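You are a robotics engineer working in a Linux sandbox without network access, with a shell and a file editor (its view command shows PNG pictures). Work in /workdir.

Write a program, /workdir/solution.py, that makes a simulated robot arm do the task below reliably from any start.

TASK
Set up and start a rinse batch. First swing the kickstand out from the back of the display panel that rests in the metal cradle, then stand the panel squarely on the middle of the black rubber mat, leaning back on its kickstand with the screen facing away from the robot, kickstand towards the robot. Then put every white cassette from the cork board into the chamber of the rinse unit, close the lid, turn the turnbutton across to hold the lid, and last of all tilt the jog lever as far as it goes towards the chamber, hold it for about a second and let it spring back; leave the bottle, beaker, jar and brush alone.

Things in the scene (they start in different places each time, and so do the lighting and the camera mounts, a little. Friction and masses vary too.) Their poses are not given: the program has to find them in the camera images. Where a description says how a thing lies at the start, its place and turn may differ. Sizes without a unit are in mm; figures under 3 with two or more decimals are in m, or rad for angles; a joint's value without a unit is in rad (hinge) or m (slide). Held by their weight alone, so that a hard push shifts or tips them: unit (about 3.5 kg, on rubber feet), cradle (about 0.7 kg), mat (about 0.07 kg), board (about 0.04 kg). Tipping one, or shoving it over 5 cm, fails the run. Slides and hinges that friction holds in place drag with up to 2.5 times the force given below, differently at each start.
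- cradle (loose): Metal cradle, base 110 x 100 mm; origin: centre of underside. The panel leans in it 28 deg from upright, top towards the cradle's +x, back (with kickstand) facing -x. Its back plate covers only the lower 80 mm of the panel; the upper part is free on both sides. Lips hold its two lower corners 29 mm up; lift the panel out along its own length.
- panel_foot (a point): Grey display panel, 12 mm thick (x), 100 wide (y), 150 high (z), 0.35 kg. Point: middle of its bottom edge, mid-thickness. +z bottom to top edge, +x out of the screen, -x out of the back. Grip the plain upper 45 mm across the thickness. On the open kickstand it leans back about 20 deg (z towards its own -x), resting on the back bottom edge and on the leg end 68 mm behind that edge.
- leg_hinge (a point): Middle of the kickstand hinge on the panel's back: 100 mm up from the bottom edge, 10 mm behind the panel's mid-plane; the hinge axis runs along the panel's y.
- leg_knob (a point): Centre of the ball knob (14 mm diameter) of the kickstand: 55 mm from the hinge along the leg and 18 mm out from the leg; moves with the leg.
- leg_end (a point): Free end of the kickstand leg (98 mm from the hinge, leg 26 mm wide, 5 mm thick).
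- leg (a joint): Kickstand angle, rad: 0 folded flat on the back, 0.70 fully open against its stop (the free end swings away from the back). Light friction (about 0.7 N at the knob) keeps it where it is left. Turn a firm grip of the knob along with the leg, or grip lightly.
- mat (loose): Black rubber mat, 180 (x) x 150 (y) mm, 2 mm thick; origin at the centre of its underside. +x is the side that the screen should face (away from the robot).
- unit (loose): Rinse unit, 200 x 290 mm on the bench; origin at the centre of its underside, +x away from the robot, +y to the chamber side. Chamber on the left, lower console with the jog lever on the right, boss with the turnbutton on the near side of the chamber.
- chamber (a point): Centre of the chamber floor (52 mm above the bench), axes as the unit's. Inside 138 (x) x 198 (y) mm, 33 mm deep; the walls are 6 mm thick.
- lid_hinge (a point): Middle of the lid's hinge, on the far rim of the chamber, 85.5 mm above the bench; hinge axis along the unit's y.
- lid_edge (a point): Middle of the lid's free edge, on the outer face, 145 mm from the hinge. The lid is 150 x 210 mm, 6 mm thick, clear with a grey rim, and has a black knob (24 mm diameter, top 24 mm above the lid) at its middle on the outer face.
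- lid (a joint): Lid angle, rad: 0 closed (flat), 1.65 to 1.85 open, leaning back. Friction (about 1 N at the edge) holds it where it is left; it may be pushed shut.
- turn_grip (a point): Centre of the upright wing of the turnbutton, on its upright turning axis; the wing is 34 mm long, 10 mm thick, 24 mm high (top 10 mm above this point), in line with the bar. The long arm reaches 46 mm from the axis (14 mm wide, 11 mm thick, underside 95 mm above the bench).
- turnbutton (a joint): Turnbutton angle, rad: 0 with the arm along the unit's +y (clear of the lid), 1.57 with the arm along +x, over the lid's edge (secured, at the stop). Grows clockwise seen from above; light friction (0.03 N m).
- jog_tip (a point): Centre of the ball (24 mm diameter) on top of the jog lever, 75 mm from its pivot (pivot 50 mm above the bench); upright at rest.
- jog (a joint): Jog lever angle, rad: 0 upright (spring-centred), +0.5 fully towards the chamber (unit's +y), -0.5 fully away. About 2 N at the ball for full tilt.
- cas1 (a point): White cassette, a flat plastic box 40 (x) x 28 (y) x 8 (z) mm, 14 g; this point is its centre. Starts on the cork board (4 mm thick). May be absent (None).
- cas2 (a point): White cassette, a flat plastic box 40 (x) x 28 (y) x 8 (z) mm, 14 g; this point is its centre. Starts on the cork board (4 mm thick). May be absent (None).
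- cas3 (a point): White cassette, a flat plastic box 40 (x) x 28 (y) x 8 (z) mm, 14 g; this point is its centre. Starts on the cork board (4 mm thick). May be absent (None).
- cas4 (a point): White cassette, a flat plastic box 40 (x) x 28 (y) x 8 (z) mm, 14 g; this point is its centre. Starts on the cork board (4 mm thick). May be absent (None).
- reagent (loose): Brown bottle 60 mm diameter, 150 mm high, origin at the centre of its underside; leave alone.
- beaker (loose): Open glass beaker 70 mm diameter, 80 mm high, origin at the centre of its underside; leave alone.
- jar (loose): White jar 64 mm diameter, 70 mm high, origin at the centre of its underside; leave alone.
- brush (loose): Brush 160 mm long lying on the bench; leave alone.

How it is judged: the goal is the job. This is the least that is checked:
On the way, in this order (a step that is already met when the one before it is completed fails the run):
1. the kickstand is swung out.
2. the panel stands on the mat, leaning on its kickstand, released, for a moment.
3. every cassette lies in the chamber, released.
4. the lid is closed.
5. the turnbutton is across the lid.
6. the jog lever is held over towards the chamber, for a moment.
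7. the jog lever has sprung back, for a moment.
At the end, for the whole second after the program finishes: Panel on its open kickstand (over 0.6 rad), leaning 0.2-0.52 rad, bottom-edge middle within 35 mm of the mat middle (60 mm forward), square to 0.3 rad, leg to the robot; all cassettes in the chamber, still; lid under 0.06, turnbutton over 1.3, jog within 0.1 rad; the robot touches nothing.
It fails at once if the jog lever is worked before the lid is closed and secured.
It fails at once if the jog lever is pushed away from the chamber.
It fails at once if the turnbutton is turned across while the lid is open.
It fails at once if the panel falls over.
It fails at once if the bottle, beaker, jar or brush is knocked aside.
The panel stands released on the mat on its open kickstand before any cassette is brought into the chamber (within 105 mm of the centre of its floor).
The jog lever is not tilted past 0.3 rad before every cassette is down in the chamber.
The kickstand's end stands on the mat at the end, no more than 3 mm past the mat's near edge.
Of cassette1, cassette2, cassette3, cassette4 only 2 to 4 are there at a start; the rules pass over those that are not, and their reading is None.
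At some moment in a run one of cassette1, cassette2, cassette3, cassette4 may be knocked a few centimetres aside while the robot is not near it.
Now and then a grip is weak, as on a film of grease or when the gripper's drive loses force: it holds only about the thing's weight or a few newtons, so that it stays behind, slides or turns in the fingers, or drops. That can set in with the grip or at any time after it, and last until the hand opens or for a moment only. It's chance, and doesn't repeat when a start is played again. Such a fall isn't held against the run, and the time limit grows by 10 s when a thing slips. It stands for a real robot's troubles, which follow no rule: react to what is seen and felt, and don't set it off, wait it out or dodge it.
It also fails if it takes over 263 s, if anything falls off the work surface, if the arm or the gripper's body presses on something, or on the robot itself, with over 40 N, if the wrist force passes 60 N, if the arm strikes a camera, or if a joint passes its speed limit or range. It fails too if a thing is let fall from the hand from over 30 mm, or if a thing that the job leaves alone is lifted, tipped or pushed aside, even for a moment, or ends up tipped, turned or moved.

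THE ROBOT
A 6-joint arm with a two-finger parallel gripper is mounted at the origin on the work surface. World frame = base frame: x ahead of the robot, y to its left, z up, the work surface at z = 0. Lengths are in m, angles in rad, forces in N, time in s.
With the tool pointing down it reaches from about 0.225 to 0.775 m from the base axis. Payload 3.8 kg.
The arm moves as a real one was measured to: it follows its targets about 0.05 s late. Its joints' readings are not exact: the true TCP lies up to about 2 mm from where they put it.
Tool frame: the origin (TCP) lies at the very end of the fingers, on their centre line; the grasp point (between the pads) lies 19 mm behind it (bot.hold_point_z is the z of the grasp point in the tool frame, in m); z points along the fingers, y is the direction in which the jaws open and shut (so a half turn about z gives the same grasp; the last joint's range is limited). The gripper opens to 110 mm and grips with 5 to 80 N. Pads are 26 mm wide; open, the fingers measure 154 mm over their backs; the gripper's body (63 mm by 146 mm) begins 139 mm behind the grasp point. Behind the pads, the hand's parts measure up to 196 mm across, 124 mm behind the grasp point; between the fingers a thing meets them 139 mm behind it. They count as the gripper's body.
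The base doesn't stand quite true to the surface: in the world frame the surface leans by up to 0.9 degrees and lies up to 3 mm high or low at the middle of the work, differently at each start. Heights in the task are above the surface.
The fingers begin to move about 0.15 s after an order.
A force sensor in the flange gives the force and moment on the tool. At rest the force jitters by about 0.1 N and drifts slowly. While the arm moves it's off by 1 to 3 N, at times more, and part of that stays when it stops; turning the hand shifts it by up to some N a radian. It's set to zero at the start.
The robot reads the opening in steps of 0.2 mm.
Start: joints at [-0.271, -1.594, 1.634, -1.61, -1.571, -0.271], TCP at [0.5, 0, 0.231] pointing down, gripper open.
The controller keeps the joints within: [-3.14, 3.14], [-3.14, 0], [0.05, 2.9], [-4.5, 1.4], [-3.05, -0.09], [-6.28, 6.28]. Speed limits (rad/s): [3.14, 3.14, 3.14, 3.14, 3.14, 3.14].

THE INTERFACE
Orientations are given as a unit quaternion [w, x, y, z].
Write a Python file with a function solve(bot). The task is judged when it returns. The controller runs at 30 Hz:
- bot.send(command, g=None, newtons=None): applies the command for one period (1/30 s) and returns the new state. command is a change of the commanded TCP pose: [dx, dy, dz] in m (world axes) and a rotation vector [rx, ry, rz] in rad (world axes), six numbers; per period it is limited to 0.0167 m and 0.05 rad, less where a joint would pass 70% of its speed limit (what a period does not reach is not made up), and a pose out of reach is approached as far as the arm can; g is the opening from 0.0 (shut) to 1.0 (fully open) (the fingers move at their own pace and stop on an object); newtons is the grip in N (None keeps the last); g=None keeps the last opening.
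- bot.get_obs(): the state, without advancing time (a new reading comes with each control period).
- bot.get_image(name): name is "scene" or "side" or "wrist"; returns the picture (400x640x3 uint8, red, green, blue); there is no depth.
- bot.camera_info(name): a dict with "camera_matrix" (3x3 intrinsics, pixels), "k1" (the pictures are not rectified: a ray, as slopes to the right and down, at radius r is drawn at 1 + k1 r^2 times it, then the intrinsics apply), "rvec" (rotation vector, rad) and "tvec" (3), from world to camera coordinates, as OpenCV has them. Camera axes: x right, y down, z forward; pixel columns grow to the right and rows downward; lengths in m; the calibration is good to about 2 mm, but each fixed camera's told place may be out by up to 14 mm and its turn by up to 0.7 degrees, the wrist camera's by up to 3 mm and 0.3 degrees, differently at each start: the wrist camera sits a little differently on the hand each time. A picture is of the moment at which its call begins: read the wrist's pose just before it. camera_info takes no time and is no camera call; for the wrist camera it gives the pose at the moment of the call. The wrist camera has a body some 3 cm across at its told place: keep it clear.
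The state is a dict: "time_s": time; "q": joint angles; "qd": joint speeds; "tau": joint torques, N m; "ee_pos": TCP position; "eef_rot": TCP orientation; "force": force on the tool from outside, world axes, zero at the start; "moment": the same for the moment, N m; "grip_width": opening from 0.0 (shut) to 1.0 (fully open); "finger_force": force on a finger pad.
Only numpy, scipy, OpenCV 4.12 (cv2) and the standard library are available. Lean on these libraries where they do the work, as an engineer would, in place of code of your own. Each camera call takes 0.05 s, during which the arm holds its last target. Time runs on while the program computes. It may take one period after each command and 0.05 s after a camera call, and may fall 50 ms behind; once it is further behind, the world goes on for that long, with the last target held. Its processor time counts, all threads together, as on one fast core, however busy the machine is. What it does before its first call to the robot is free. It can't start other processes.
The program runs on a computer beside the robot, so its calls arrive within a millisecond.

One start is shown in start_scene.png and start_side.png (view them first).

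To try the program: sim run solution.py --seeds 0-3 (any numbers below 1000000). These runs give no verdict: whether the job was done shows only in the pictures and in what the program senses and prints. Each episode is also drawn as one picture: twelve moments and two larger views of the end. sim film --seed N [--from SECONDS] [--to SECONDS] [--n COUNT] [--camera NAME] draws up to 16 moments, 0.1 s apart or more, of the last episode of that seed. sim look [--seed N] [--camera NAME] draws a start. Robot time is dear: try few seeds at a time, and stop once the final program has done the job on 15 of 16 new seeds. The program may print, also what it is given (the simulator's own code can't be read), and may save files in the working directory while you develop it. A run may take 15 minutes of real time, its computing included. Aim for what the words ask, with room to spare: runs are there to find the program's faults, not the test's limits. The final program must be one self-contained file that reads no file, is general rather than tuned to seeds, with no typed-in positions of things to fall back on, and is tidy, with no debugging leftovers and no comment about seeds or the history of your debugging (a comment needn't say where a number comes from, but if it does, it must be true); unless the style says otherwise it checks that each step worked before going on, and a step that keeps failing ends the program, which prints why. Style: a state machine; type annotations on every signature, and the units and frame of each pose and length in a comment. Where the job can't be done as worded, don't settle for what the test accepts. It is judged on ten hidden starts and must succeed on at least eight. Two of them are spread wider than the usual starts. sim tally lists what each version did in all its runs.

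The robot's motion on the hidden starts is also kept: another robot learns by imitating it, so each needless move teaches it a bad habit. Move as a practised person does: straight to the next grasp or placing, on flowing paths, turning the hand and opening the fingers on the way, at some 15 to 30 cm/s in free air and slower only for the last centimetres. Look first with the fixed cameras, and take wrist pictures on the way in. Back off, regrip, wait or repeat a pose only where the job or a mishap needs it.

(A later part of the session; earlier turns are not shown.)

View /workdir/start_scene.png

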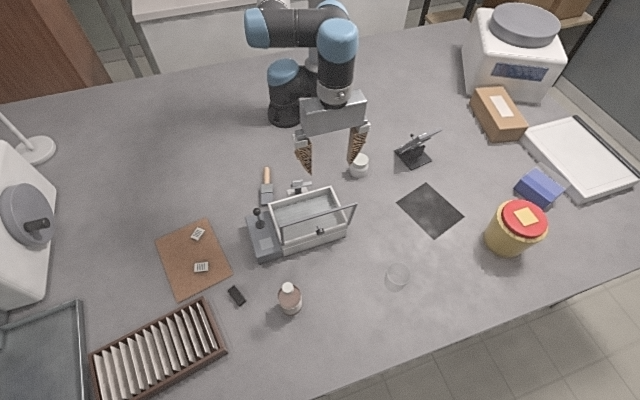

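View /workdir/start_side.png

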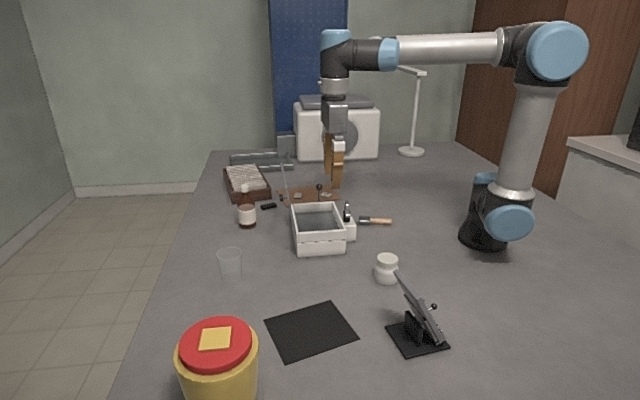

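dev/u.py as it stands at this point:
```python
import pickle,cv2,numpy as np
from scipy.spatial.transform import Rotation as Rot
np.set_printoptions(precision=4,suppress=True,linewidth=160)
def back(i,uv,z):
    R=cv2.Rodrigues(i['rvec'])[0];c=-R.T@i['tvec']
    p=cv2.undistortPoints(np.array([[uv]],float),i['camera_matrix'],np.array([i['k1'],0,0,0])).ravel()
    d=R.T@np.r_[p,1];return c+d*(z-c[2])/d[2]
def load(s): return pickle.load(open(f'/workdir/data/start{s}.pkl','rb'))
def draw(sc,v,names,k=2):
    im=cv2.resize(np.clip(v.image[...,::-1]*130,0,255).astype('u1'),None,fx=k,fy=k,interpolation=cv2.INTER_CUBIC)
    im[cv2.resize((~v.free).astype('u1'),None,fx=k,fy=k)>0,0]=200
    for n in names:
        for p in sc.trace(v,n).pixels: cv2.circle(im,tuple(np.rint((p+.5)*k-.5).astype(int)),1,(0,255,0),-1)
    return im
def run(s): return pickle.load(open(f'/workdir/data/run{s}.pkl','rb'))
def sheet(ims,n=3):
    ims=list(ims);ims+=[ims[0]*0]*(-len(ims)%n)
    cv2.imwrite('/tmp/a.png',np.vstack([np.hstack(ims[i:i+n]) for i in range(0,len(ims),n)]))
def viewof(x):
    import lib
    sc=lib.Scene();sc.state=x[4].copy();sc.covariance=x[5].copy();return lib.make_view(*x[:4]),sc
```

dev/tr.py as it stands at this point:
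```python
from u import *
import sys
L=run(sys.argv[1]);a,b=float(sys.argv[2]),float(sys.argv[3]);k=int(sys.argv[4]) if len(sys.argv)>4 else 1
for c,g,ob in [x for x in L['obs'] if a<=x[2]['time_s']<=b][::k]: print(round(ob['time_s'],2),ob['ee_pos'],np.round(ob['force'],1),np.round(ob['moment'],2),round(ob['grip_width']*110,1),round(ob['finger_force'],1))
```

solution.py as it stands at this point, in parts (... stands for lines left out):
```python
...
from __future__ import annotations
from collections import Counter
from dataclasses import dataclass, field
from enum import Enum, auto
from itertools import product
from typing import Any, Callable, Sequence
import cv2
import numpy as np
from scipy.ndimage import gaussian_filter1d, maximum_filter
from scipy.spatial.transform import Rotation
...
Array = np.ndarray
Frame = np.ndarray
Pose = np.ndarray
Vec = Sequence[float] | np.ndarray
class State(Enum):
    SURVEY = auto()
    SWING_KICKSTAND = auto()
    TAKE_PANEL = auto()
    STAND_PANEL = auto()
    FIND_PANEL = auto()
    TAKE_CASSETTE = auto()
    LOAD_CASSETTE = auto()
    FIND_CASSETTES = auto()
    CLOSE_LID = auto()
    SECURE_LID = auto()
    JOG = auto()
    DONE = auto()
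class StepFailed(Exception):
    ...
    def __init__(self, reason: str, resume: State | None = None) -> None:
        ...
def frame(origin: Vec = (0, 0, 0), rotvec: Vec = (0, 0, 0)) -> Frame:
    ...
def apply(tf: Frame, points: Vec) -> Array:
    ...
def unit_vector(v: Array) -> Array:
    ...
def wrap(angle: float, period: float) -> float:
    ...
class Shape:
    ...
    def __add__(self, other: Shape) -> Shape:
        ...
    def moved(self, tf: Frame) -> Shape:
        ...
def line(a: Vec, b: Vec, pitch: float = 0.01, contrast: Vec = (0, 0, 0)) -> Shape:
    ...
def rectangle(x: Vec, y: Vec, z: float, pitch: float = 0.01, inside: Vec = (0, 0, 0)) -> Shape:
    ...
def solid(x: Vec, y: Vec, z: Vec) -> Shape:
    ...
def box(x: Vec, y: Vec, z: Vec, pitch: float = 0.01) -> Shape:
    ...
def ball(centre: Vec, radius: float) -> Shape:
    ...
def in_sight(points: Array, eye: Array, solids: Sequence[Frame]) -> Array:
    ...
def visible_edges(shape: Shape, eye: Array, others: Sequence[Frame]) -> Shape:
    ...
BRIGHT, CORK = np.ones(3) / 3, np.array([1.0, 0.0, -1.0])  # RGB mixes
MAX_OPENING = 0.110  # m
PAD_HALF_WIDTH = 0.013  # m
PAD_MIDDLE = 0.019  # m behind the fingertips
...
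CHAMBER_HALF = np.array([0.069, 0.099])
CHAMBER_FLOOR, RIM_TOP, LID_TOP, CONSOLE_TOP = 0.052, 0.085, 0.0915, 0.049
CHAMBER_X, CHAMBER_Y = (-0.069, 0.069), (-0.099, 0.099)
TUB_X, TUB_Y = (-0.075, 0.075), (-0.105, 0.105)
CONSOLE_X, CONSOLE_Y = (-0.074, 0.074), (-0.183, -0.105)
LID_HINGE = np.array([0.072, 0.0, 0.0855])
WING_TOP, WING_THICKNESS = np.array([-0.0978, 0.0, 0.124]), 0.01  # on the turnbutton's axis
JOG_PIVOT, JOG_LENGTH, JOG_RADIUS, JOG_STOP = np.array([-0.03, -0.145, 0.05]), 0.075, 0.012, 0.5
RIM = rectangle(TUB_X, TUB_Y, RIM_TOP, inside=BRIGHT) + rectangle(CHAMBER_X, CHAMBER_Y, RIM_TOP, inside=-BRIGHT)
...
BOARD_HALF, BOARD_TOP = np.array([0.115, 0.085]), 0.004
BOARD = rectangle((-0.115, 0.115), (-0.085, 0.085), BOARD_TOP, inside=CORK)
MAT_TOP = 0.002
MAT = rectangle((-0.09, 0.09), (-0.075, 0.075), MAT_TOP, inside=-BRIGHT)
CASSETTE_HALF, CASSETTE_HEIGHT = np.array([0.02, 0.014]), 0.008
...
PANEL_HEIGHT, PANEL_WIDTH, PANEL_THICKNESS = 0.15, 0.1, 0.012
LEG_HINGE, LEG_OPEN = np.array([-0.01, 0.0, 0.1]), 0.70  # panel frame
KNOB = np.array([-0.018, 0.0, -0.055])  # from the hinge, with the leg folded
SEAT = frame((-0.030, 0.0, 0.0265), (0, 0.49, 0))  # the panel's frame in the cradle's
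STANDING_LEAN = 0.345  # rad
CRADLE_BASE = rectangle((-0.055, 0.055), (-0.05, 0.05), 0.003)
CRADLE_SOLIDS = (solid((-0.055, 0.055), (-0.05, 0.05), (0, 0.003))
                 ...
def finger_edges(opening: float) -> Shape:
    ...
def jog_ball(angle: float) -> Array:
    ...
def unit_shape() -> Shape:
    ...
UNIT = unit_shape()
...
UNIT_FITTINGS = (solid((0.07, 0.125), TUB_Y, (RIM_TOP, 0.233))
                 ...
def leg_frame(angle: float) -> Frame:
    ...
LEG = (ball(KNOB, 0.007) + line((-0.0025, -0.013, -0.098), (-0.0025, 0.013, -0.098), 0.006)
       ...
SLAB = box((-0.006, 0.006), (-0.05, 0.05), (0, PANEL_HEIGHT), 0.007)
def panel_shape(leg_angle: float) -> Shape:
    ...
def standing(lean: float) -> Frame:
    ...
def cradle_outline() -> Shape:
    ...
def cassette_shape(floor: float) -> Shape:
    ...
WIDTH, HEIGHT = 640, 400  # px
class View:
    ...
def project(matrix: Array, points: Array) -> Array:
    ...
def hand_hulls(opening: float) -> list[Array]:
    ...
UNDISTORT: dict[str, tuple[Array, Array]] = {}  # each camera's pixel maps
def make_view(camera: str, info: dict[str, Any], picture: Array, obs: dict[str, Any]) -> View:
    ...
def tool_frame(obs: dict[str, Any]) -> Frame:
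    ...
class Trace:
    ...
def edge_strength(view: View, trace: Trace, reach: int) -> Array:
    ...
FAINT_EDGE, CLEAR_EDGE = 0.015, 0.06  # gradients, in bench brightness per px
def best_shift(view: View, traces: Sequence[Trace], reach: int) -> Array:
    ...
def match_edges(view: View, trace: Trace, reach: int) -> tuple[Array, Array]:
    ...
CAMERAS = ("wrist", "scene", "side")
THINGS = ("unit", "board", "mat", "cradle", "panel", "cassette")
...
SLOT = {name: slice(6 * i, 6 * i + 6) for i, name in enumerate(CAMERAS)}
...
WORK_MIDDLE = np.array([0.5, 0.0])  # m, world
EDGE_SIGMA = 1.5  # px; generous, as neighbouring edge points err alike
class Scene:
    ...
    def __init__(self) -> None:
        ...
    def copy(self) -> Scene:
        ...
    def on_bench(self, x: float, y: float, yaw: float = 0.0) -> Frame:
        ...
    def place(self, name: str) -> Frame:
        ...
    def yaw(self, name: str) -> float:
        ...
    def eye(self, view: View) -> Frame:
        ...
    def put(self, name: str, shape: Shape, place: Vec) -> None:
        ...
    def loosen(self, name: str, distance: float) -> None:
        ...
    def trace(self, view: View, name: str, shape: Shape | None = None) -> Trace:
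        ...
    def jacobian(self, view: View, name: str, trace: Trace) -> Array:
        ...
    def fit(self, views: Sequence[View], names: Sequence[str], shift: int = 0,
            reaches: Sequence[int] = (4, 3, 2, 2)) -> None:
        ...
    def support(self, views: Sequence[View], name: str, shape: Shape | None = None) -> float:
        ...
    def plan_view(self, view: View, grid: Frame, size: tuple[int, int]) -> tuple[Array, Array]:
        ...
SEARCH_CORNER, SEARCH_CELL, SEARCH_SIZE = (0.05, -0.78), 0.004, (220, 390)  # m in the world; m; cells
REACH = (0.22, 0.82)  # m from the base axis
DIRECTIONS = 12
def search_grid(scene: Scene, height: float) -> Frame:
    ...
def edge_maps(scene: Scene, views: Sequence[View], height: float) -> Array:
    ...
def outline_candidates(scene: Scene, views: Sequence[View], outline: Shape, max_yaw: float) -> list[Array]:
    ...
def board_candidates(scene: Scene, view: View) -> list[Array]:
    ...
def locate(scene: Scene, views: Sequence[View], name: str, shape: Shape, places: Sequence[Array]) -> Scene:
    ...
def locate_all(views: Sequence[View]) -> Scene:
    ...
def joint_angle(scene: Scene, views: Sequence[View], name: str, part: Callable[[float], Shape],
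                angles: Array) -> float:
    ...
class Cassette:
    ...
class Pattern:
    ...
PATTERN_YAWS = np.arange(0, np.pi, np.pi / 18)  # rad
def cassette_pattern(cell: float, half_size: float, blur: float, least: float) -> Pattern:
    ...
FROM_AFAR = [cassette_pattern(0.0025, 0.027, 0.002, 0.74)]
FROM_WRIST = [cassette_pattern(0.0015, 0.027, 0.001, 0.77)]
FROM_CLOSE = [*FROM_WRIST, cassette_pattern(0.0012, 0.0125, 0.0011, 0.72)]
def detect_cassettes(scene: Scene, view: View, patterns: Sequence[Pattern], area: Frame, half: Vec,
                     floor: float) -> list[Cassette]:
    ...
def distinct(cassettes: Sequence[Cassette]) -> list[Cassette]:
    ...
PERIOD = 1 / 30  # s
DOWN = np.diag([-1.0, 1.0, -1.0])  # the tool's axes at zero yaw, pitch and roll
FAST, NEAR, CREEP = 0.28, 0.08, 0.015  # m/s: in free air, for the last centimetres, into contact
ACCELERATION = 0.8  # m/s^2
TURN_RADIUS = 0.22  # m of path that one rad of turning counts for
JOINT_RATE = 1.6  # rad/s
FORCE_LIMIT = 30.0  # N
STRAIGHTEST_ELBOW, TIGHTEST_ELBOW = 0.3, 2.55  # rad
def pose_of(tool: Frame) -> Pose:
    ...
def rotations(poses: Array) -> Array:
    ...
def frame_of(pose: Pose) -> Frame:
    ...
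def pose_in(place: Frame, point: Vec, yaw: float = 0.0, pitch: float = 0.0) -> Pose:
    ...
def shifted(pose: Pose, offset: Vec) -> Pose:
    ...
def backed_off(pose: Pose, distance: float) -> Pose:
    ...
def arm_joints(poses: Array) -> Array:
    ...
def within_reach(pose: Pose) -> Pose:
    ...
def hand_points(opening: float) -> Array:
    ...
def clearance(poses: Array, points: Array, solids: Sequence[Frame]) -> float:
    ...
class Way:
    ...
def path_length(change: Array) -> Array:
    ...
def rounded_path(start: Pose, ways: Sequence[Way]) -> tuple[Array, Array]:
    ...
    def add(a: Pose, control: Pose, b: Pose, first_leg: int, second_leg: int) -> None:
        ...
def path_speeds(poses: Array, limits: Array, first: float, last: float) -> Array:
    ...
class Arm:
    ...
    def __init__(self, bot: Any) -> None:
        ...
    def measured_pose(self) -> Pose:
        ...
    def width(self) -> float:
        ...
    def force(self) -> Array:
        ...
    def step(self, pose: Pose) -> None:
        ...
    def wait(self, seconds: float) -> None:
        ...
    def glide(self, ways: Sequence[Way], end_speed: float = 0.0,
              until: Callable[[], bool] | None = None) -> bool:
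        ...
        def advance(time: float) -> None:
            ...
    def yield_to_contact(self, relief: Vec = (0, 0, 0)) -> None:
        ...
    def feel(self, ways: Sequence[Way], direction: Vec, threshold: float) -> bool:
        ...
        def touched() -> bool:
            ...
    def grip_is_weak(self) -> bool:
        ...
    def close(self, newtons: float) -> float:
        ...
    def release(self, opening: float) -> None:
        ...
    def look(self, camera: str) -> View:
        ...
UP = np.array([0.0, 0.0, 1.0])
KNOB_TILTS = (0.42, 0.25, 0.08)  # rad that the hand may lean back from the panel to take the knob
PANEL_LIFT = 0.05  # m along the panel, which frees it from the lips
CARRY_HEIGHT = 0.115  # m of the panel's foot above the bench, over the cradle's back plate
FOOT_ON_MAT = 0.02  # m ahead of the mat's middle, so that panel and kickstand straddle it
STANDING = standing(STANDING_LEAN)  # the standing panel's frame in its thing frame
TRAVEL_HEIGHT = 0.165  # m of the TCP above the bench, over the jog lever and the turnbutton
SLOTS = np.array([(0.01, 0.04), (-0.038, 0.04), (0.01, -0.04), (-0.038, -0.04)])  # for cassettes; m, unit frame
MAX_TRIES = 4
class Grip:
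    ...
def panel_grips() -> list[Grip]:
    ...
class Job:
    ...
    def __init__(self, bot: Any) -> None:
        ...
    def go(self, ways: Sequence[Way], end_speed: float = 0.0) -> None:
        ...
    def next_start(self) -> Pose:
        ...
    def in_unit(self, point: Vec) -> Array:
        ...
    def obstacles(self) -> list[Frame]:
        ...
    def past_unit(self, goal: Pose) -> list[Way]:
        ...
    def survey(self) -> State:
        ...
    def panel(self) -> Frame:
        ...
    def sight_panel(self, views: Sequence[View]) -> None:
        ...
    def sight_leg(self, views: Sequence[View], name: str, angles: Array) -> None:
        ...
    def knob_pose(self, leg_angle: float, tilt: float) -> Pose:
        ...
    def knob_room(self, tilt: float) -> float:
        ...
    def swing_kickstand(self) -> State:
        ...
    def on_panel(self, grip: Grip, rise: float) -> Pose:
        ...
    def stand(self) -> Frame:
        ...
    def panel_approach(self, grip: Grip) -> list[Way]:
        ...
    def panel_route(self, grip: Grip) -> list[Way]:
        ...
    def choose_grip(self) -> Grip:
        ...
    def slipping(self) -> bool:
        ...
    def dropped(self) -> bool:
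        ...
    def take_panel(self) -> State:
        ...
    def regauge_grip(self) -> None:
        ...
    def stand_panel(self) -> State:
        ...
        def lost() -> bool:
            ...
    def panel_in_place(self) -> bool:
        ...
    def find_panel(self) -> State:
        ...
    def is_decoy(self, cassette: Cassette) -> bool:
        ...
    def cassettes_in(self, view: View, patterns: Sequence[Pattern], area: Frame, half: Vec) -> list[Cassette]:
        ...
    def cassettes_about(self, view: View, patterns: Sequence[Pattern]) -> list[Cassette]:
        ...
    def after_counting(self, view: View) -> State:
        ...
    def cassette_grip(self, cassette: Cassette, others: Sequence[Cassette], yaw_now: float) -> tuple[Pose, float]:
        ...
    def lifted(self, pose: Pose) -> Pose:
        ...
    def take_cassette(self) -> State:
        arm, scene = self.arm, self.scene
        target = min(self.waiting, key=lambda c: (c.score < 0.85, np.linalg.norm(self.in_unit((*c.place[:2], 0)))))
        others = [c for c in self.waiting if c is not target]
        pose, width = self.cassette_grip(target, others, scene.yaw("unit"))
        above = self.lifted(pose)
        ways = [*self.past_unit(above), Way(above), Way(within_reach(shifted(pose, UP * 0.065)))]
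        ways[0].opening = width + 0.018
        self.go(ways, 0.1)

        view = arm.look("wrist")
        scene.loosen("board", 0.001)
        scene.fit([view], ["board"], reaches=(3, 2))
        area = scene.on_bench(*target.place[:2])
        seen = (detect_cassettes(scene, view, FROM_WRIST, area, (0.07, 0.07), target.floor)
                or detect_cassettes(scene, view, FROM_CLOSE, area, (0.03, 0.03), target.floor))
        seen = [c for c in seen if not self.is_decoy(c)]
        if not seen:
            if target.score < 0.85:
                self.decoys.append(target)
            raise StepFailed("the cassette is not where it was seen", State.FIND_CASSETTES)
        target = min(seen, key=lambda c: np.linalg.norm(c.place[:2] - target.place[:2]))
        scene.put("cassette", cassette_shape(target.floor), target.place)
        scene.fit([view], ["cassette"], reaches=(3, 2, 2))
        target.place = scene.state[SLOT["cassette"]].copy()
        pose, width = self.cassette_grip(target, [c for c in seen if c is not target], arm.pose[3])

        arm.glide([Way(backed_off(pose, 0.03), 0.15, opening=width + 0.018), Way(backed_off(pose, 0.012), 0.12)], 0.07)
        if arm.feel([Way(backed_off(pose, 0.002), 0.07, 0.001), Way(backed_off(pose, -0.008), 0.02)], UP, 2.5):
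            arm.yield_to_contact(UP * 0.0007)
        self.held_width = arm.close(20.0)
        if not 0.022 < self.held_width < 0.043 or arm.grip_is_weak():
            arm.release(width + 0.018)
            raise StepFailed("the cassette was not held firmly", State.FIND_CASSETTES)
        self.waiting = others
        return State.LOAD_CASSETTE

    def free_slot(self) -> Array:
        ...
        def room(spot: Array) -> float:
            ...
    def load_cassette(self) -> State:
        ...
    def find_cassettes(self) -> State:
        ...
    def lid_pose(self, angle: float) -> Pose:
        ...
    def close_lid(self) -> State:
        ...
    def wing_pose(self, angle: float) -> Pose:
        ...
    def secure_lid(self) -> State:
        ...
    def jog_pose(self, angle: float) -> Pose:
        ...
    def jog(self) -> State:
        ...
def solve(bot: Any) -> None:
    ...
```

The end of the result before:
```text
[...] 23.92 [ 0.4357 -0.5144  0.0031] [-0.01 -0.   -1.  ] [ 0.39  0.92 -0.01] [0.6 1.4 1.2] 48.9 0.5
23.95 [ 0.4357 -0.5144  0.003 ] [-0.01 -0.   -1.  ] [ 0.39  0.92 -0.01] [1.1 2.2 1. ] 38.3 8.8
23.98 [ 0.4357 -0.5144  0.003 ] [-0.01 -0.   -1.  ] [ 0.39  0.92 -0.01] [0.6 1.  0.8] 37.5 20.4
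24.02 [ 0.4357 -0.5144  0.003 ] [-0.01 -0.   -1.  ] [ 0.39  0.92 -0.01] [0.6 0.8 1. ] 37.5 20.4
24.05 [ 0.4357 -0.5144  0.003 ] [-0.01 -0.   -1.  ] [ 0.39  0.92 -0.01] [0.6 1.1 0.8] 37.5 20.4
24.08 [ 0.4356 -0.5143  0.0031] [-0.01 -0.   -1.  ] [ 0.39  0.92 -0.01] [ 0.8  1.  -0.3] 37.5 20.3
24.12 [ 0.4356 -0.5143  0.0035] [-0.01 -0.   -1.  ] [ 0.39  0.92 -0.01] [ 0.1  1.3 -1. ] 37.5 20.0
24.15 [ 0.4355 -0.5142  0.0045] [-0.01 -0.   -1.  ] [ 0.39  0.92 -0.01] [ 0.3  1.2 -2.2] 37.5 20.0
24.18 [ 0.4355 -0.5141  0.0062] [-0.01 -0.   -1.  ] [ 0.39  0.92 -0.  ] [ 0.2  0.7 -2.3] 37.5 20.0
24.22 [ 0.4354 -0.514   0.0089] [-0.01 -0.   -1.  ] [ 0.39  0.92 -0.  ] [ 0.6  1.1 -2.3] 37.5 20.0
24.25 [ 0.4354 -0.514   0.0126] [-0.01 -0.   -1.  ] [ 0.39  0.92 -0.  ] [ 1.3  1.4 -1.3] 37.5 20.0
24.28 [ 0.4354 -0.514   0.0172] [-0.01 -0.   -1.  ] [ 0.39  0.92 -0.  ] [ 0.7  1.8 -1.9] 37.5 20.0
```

```bash
cd /workdir/dev && cat > bot.py <<'E'
import sys; sys.path.insert(0,'/workdir')
from u import load
import solution as S, numpy as np, cv2
from solution import *
from multiprocessing import Pool
def circle(r,z,n=16,inside=(0,0,0)):
    a=np.linspace(0,2*np.pi,n,endpoint=False)
    return Shape(np.c_[r*np.cos(a),r*np.sin(a),np.full(n,z)],np.c_[-np.sin(a),np.cos(a),0*a],np.tile(inside,(n,1)))
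def one(s):
    d=load(s);V=[make_view(n,*d[n],d['obs']) for n in CAMERAS];sc=locate_all(V)
    im,fr=sc.plan_view(V[1],search_grid(sc,0.06),SEARCH_SIZE)
    im2,fr=sc.plan_view(V[1],search_grid(sc,0.15),SEARCH_SIZE)
    g=im2.min(2); resp=cv2.GaussianBlur(g,(0,0),2.5)-cv2.GaussianBlur(g,(0,0),7)
    m=np.zeros_like(resp);m[int((.78-.38)/.004):int((.78-.05)/.004),int((.66-.05)/.004):int((.88-.05)/.004)]=1
    r,c=np.unravel_index((resp*m).argmax(),resp.shape)
    b=np.array([.05+c*.004,-.78+r*.004,0])
    q=apply(np.linalg.inv(sc.place('board')),b)[:2]
    gap=np.linalg.norm(np.maximum(np.abs(q)-BOARD_HALF,0))
    cs=detect_cassettes(sc,V[1],FROM_AFAR,sc.place('board'),BOARD_HALF,BOARD_TOP)
    cq=[np.abs(apply(np.linalg.inv(sc.place('board')),(*c.place[:2],0))[:2]) for c in cs]
    u=apply(np.linalg.inv(sc.place('unit')),b)[:2]
    crop=np.clip(im2[max(r-30,0):r+30,c-30:c+30,::-1]*130,0,255).astype('u1')
    return s,b[:2],gap,min(np.linalg.norm(c.place[:2]-b[:2]) for c in cs),np.max(cq,0),u,cv2.resize(crop,(120,120))
with Pool(4) as p: R=p.map(one,range(56))
for r in sorted(R,key=lambda r:r[2])[:14]: print(r[0],np.round(r[1],3),round(r[2],3),round(r[3],3),np.round(r[5],3))
B=np.array([r[1] for r in R]);print(B.min(0),B.max(0),np.max([r[4] for r in R],0), min(r[3] for r in R))
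U=np.array([r[5] for r in R]);print(np.round(U[np.argsort(U[:,0])[:8]],3))
cv2.imwrite('/tmp/a.png',np.vstack([np.hstack([r[6] for r in R[i:i+8]]) for i in range(0,56,8)]))
E
python3 bot.py
```

View /tmp/a.png

```text
49 [ 0.762 -0.168] 0.109 0.163 [ 0.2  -0.26]
28 [ 0.726 -0.2  ] 0.131 0.202 [ 0.214 -0.156]
20 [ 0.742 -0.208] 0.134 0.253 [ 0.16  -0.241]
19 [ 0.802 -0.192] 0.136 0.189 [ 0.286 -0.171]
24 [ 0.786 -0.2  ] 0.151 0.221 [ 0.264 -0.267]
9 [ 0.774 -0.216] 0.156 0.288 [ 0.145 -0.204]
4 [ 0.798 -0.164] 0.156 0.247 [ 0.208 -0.142]
32 [ 0.658 -0.16 ] 0.162 0.257 [ 0.105 -0.161]
35 [ 0.778 -0.228] 0.17 0.268 [ 0.196 -0.266]
45 [ 0.662 -0.12 ] 0.172 0.241 [ 0.061 -0.098]
22 [ 0.806 -0.22 ] 0.177 0.238 [ 0.261 -0.307]
48 [ 0.77 -0.22] 0.178 0.308 [ 0.138 -0.16 ]
40 [ 0.798 -0.236] 0.182 0.221 [ 0.283 -0.245]
23 [ 0.738 -0.24 ] 0.182 0.294 [ 0.161 -0.277]
[ 0.658 -0.356] [ 0.818 -0.12 ] [0.09  0.055] 0.1625306987368855
[[ 0.061 -0.098]
 [ 0.105 -0.161]
 [ 0.138 -0.16 ]
 [ 0.141 -0.163]
 [ 0.144 -0.193]
 [ 0.145 -0.204]
 [ 0.15  -0.348]
 [ 0.16  -0.217]]
```

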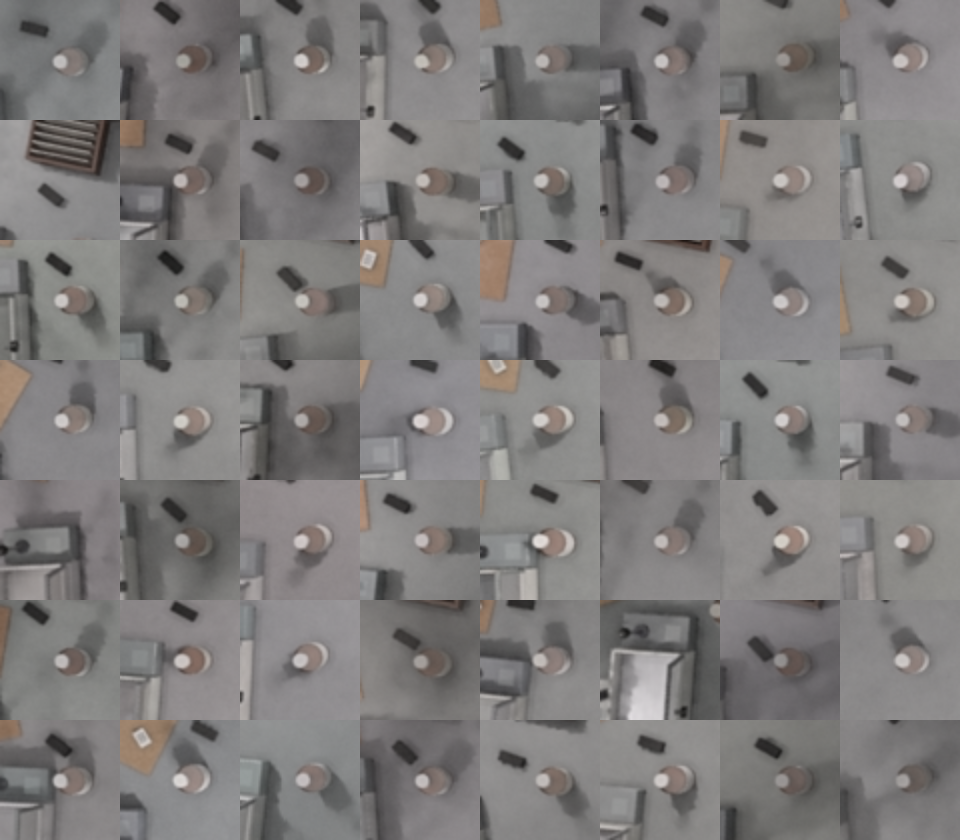

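```bash
cd /workdir && python3 - <<'E'
s=open('solution.py').read()
a="            arm.yield_to_contact(UP * 0.0007)\n"
assert s.count(a)==1
s=s.replace(a,"            arm.yield_to_contact(UP * 0.0014)  # so that the closing fingertips don't drag the board\n")
open('solution.py','w').write(s)
E
sim run solution.py --seeds 109; sim tally solution.py | tail -1
```

```text
seed 109: ran (43.68 s, 0.23 s of it while the program computed)
  peaks (forces smoothed over 0.04 s; joint_speed as a share of its limit): {'wrist_N': 8.63, 'joint_speed': 0.48}
  printed:
    TAKE_PANEL: the panel was not held firmly
    The rinse batch is started.
seed 109 drawn, picture: /workdir/pics/film_89_109.png
1 run
version 14, solution.py as it stands: 1 runs, on seeds 109; peak wrist force 9 N, highest fall 0 mm, largest shift of a thing to be left alone 3 mm
```

```bash
cd /workdir && sim run solution.py --seeds 110-117 | grep -v drawn; sim tally solution.py | tail -1
```

```text
seed 110: ran (41.12 s, 0.95 s of it while the program computed)
  peaks (forces smoothed over 0.04 s; joint_speed as a share of its limit): {'wrist_N': 11.44, 'joint_speed': 0.5}
  printed:
    The rinse batch is started.
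seed 111: ran (39.54 s, 0.51 s of it while the program computed)
  peaks (forces smoothed over 0.04 s; joint_speed as a share of its limit): {'wrist_N': 10.83, 'joint_speed': 0.49}
  printed:
    The rinse batch is started.
seed 112: ran (39.78 s, 0.31 s of it while the program computed)
  peaks (forces smoothed over 0.04 s; joint_speed as a share of its limit): {'wrist_N': 10.55, 'joint_speed': 0.5}
  printed:
    The rinse batch is started.
seed 113: ran (40.5 s, 0.97 s of it while the program computed)
  peaks (forces smoothed over 0.04 s; joint_speed as a share of its limit): {'wrist_N': 9.94, 'joint_speed': 0.49}
  printed:
    The rinse batch is started.
seed 114: ran (40.6 s, 0.3 s of it while the program computed)
  peaks (forces smoothed over 0.04 s; joint_speed as a share of its limit): {'wrist_N': 10.57, 'joint_speed': 0.51}
  printed:
    The rinse batch is started.
seed 115: ran (50.54 s, 0.47 s of it while the program computed)
  peaks (forces smoothed over 0.04 s; joint_speed as a share of its limit): {'wrist_N': 10.51, 'joint_speed': 0.5}
  printed:
    The rinse batch is started.
seed 116: ran (40.03 s, 0.62 s of it while the program computed)
  peaks (forces smoothed over 0.04 s; joint_speed as a share of its limit): {'wrist_N': 11.6, 'joint_speed': 0.54}
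  printed:
    The rinse batch is started.
seed 117: ran (38.28 s, 0.34 s of it while the program computed)
  peaks (forces smoothed over 0.04 s; joint_speed as a share of its limit): {'wrist_N': 11.82, 'joint_speed': 0.51}
  printed:
    The rinse batch is started.
8 run
version 14, solution.py as it stands: 9 runs, on seeds 109-117; peak wrist force 12 N, highest fall 18 mm, largest shift of a thing to be left alone 4 mm
```

```bash
cd /workdir && cat > dev/ends.py <<'E'
import sys,glob,cv2,numpy as np
rows=[]
for s in sys.argv[1:]:
    f=max(glob.glob(f'pics/film_*_{s}.png'),key=lambda p:int(p.split('_')[1]))
    im=cv2.imread(f); start=cv2.resize(im[70:200,20:150],(330,330),interpolation=cv2.INTER_CUBIC)
    w=im[675+40:675+370,0:520]; sd=cv2.resize(im[675+180:675+420,600+170:600+430],(358,330),interpolation=cv2.INTER_CUBIC)
    r=np.hstack([start[:,:250],w[:,:360],sd]).copy(); cv2.putText(r,s,(5,30),0,1,(0,255,255),2); rows.append(r)
if len(rows)%2: rows.append(rows[0]*0)
cv2.imwrite('pics/ends.png',np.vstack([np.hstack(rows[i:i+2]) for i in range(0,len(rows),2)]))
E
python3 dev/ends.py 110 111 112 113 114 115 116 117
```

View /workdir/pics/ends.png

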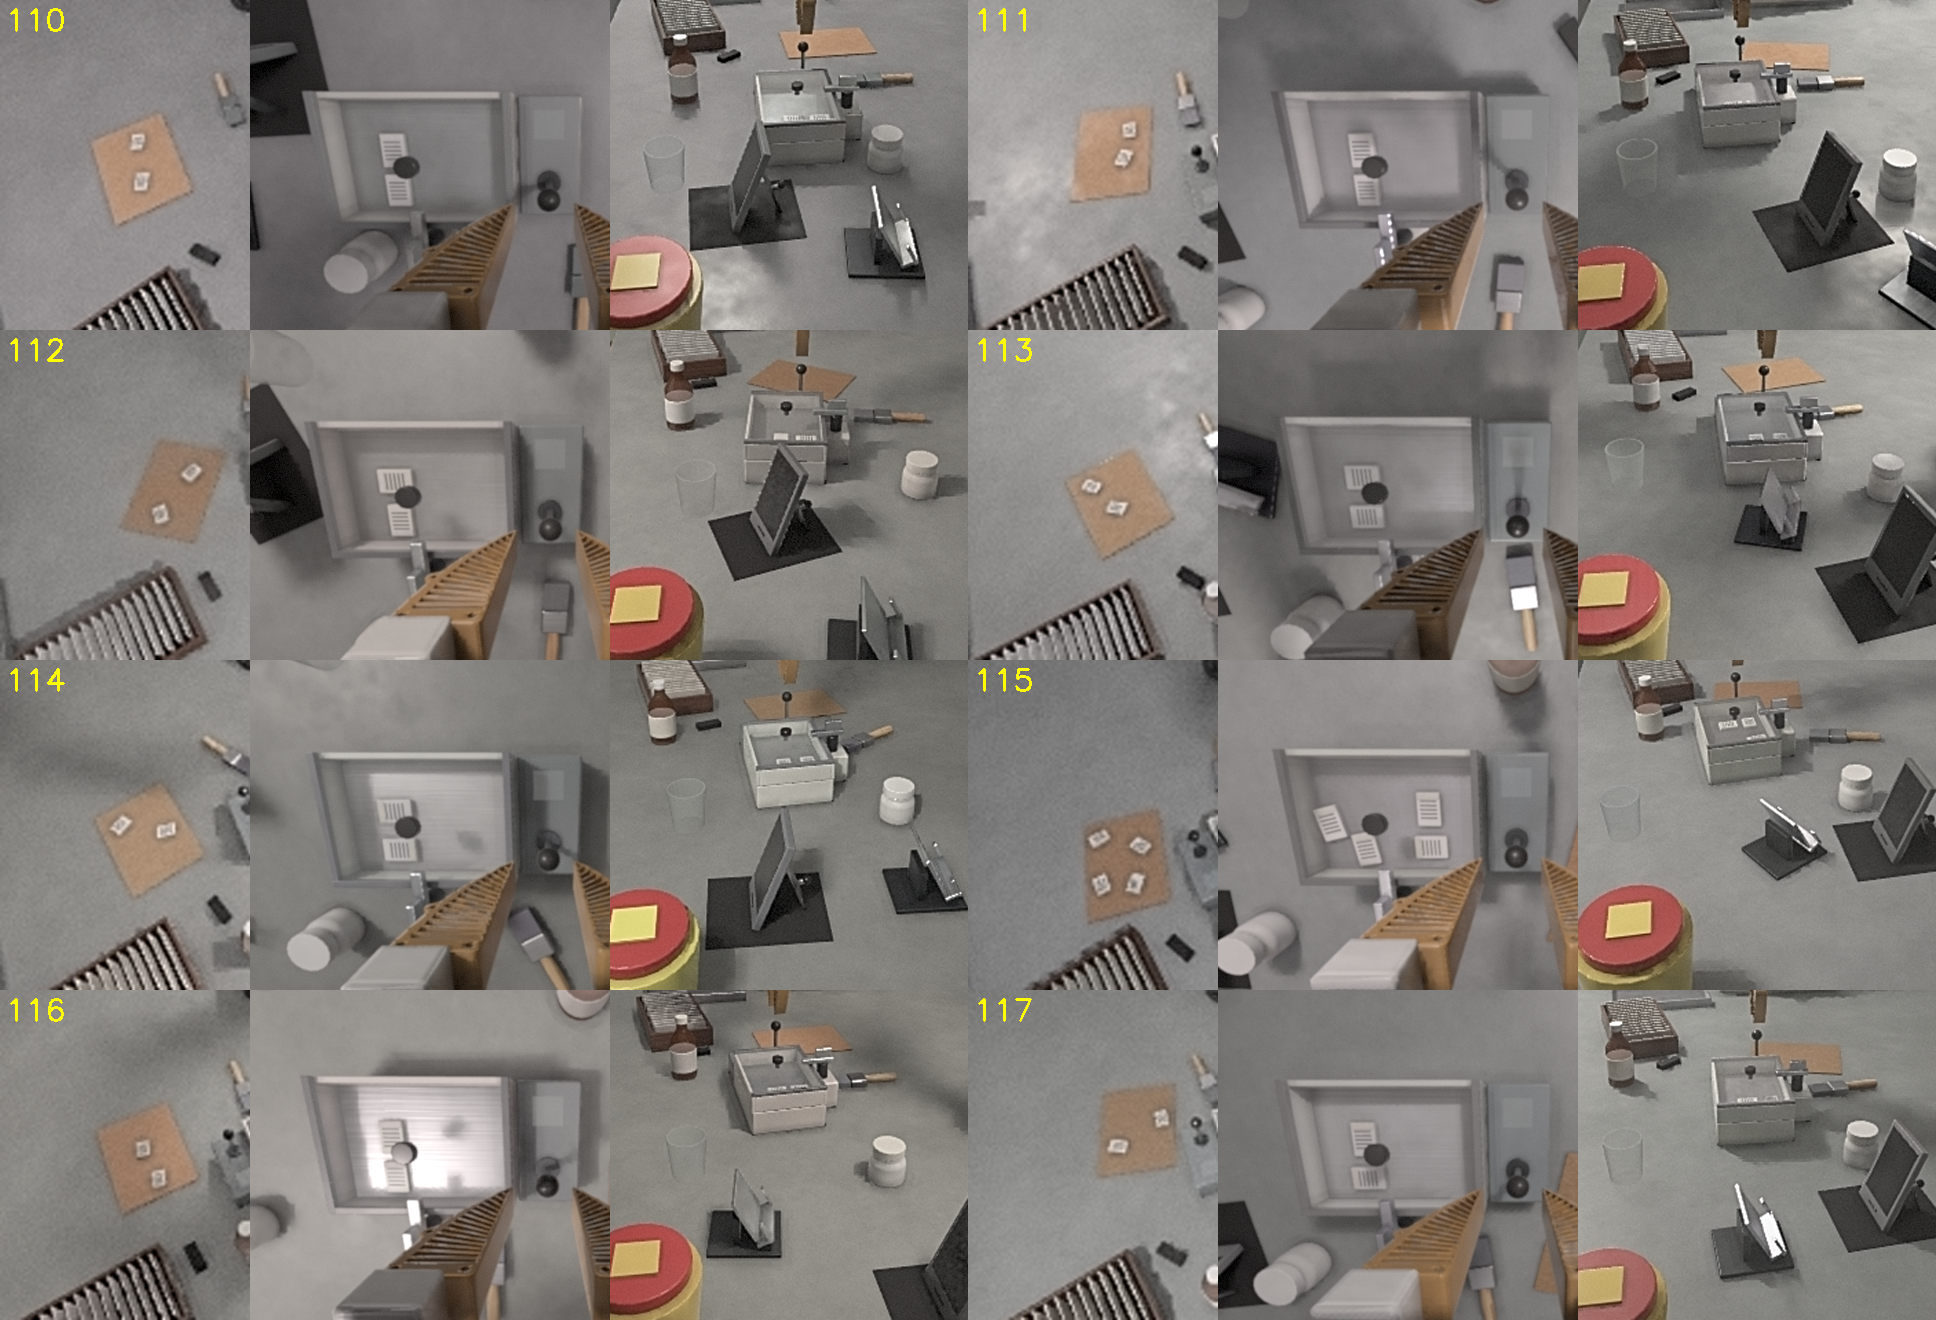

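```bash
cd /workdir && sim film --seed 115 --from 16 --to 27.25 --n 16 --camera wrist
```

```text
picture: /workdir/pics/part_26_115.png
```

View /workdir/pics/part_26_115.png

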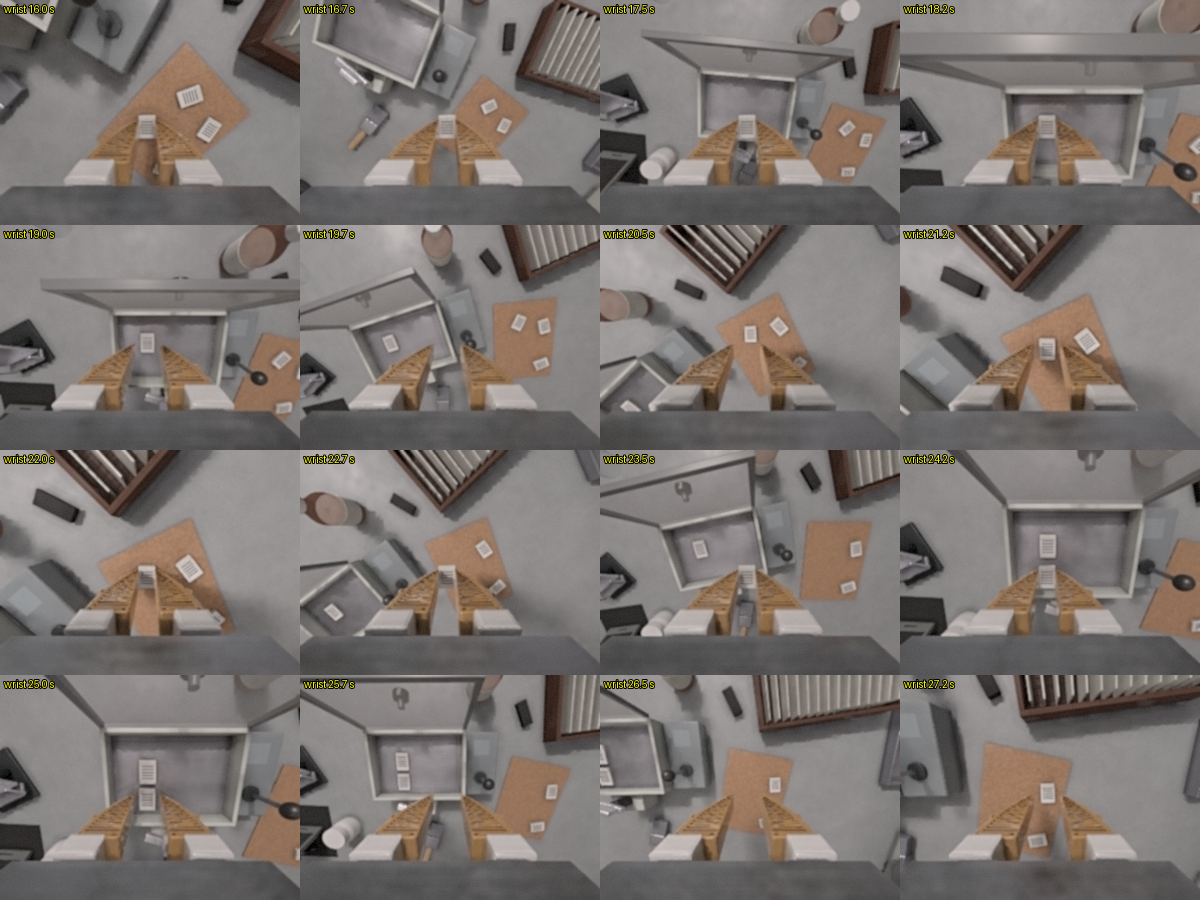

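```bash
cd /workdir && sim film --seed 115 --from 26 --to 37.25 --n 16 --camera wrist
```

View /workdir/pics/part_27_115.png

```text
picture: /workdir/pics/part_27_115.png
```

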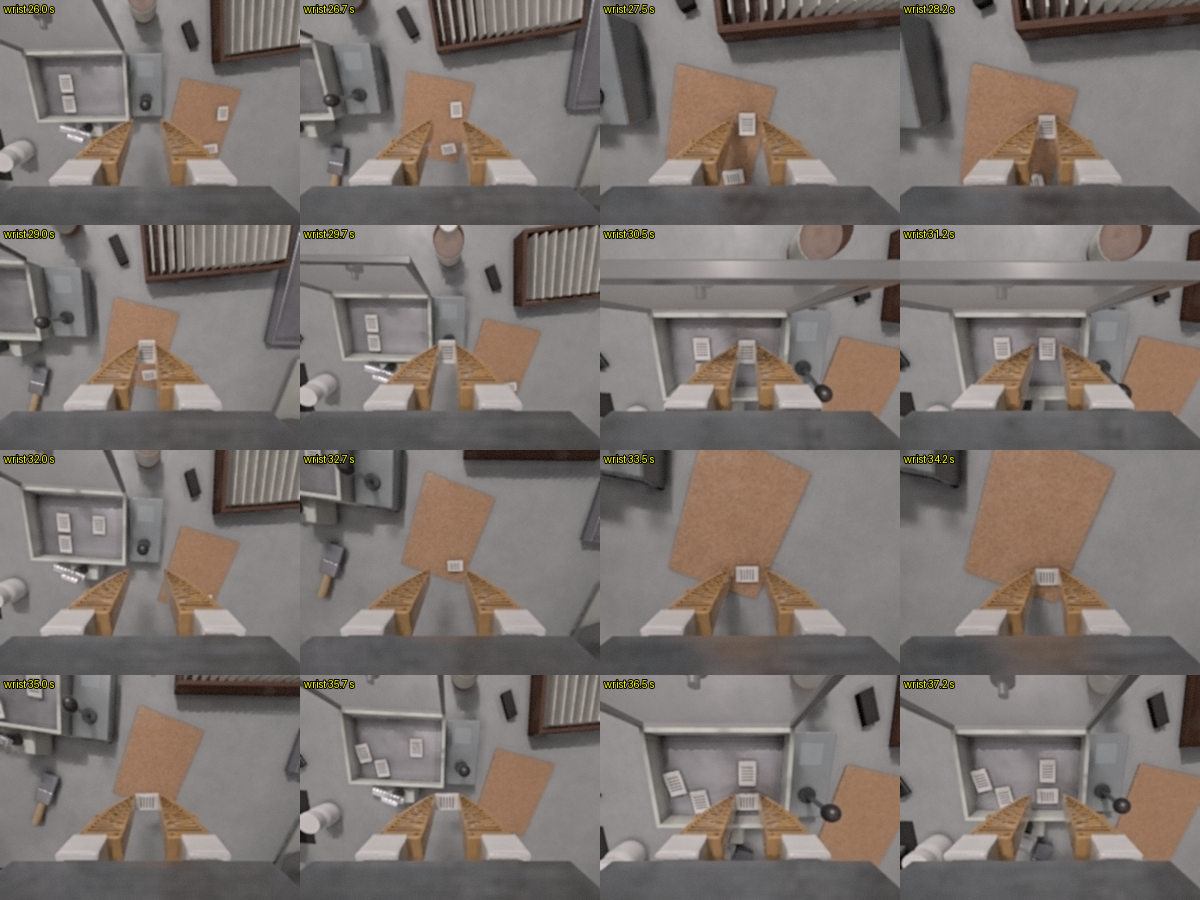

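```bash
cd /workdir/dev && python3 - <<'E'
from u import *
for s in (3,5,10,11,12,13,14,16,18,26,28,32,44):
    L=run(s);O=[x[2] for x in L['obs']];G=[x[1] for x in L['obs']]
    z=np.array([o['ee_pos'][2] for o in O]);f=np.array([o['force'][2] for o in O]);w=np.array([o['grip_width']*110 for o in O]);ff=np.array([o['finger_force'] for o in O])
    out=[]
    for i in range(1,len(O)):
        if 0.04<z[i]<0.085 and ff[i-1]>15 and ff[i]<=15 and 24<w[i-1]<42:
            j=i
            while z[j]<z[i]+0.022: j-=1
            seg=f[j-2:i-4]; out.append((round(O[i]['time_s'],1),round(z[i]*1000),round(float(seg.min()),1),round(float(seg.max()),1)))
    print(s,out)
E
python3 tr.py 13 19.6 20.9
```

```text
3 [(17.4, 55, -2.7, 15.7), (23.8, 54, -2.0, 12.4)]
5 [(18.9, 53, -1.1, 1.0), (26.0, 53, -1.4, 0.7), (33.0, 52, -1.4, 0.9), (39.8, 52, -0.8, 1.0)]
10 [(19.4, 53, -2.4, 0.2), (25.9, 54, -1.5, 1.1), (32.4, 53, -1.2, 0.3), (38.5, 54, -2.0, 1.1)]
11 [(19.0, 52, -1.4, 1.2), (25.9, 52, -1.2, 1.4)]
12 [(18.4, 55, -1.1, 1.4), (31.3, 56, -1.5, 0.1)]
13 [(20.3, 53, -0.8, 1.1), (27.1, 53, -1.2, 0.7)]
14 [(18.6, 55, -2.8, 16.9), (24.9, 51, -2.1, 0.2), (31.2, 52, -1.6, 0.7), (37.2, 52, -2.4, 0.6)]
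16 [(18.9, 55, -0.8, 1.2), (25.4, 55, -1.2, 0.7), (31.6, 56, -1.6, 0.9)]
18 [(24.1, 56, -1.1, 0.9), (30.4, 57, -1.5, 0.4), (36.6, 56, -1.4, 1.0)]
26 [(18.8, 50, -2.1, -0.0), (25.2, 51, -2.1, 0.2), (31.6, 51, -2.0, 0.9)]
28 [(18.6, 55, -0.8, 1.4), (24.9, 55, -1.0, 1.2), (31.2, 55, -1.1, 1.2), (37.7, 55, -1.4, 0.9)]
32 [(18.6, 54, -1.7, 0.7), (25.3, 54, -1.3, 1.0), (31.9, 55, -1.7, 0.3)]
44 [(18.3, 53, -1.2, 0.7), (25.0, 52, -1.8, 0.4)]
19.62 [ 0.5611 -0.0902  0.1028] [ 1.2  2.4 -0.5] [ 0.2  -0.06  0.02] 37.5 20.0
19.65 [ 0.5609 -0.0898  0.0949] [ 0.5  0.3 -0.5] [ 0.09 -0.04  0.  ] 37.5 20.0
19.68 [ 0.5607 -0.0898  0.0879] [ 0.8  0.4 -0.7] [ 0.02 -0.03  0.03] 37.5 20.0
19.72 [ 0.5606 -0.0899  0.0819] [ 0.6 -0.2 -0.8] [ 0.   -0.05  0.01] 37.5 20.0
19.75 [ 0.5605 -0.09    0.0767] [ 0.4  0.6 -0.7] [-0.   -0.04  0.02] 37.5 20.0
19.78 [ 0.5604 -0.09    0.0725] [ 0.5  0.  -0.3] [-0.   -0.05 -0.01] 37.5 20.0
19.82 [ 0.5604 -0.0901  0.0693] [ 0.4  0.9 -0.1] [-0.01 -0.06  0.02] 37.5 20.0
19.85 [ 0.5604 -0.0901  0.0667] [0.5 0.8 0.5] [ 0.01 -0.04  0.02] 37.5 20.0
19.88 [ 0.5605 -0.0901  0.0646] [1.  0.5 0.4] [ 0.   -0.05  0.01] 37.5 20.0
19.92 [ 0.5606 -0.0902  0.0626] [0.3 0.3 1.1] [ 0.   -0.06  0.01] 37.5 20.0
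19.95 [ 0.5605 -0.0902  0.0605] [0.8 1.2 0.7] [-0.   -0.06  0.03] 37.5 20.0
19.98 [ 0.5606 -0.0902  0.0586] [1.9 1.4 0. ] [-0.   -0.05  0.03] 37.5 20.0
20.02 [ 0.5605 -0.0902  0.0569] [ 0.8  1.3 -0.3] [ 0.01 -0.03  0.03] 37.5 20.0
20.05 [ 0.5605 -0.0902  0.0557] [ 0.7  1.4 -0. ] [ 0.01 -0.03  0.03] 37.5 20.0
20.08 [ 0.5605 -0.0902  0.0547] [0.8 0.3 0.1] [ 0.01 -0.03  0.01] 37.5 20.0
20.12 [ 0.5605 -0.0902  0.0539] [ 1.  -0.   0.3] [ 0.   -0.05  0.01] 37.5 20.0
20.15 [ 0.5605 -0.0902  0.0532] [ 0.1 -0.   0.9] [-0.   -0.07  0.  ] 37.5 20.0
20.18 [ 0.5605 -0.0902  0.0527] [ 0.9 -0.3 -0. ] [ 0.   -0.05 -0.  ] 37.5 20.0
20.27 [ 0.5605 -0.0902  0.0525] [ 0.5 -0.   0.3] [ 0.   -0.05 -0.  ] 37.5 20.0
20.3 [ 0.5605 -0.0902  0.0525] [0.8 0.4 0.4] [ 0.   -0.05 -0.  ] 37.5 20.0
20.33 [ 0.5606 -0.0902  0.0526] [0.9 0.  0.3] [-0.   -0.05  0.  ] 42.4 0.0
20.37 [ 0.5605 -0.0902  0.0526] [ 0.8 -0.  -0.1] [-0.   -0.04  0.  ] 48.0 0.0
20.4 [ 0.5604 -0.0902  0.0532] [ 1.1 -0.4  0.3] [-0.   -0.04  0.  ] 50.8 0.0
20.43 [ 0.5604 -0.0902  0.0541] [ 0.9 -0.2 -0.9] [-0.   -0.06  0.02] 52.1 0.0
20.47 [ 0.5603 -0.0901  0.0559] [ 1.3  0.1 -1.1] [ 0.   -0.03  0.02] 52.9 0.0
20.5 [ 0.5603 -0.0901  0.0586] [ 1.2  0.4 -1.9] [ 0.01 -0.02  0.01] 53.2 0.0
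20.53 [ 0.5603 -0.0901  0.0622] [ 1.3  0.3 -2. ] [ 0.   -0.02  0.02] 53.3 0.0
20.57 [ 0.5604 -0.09    0.0668] [ 0.8  0.8 -3.3] [0.   0.01 0.01] 53.5 0.0
20.6 [ 0.5604 -0.09    0.0723] [ 0.7  0.2 -1.8] [ 0.   -0.03  0.02] 53.5 0.0
20.63 [ 0.5605 -0.0901  0.0787] [ 0.7  0.4 -1.5] [-0.   -0.03  0.01] 53.5 0.0
20.67 [ 0.5606 -0.0901  0.0859] [ 1.2  0.2 -2.3] [ 0.   -0.03  0.  ] 53.5 0.0
20.7 [ 0.5607 -0.0902  0.094 ] [ 1.   0.3 -2. ] [ 0.07 -0.04  0.01] 53.5 0.0
20.73 [ 0.5607 -0.0905  0.1029] [ 1.3  0.7 -0.4] [ 0.2  -0.09  0.01] 53.5 0.0
20.77 [ 0.5606 -0.0916  0.1121] [ 0.8  1.3 -0.1] [ 0.27 -0.11  0.03] 53.5 0.0
20.8 [ 0.5603 -0.0936  0.1211] [0.6 2.4 0.4] [ 0.27 -0.1   0.02] 53.5 0.0
20.83 [ 0.5596 -0.0967  0.1294] [0.8 3.7 1.6] [ 0.24 -0.11  0.04] 53.5 0.0
20.87 [ 0.5586 -0.1005  0.1365] [2.2 2.7 1.5] [ 0.24 -0.11  0.02] 53.5 0.0
20.9 [ 0.5573 -0.1053  0.1425] [1.1 3.  1.3] [ 0.26 -0.1   0.03] 53.5 0.0
```

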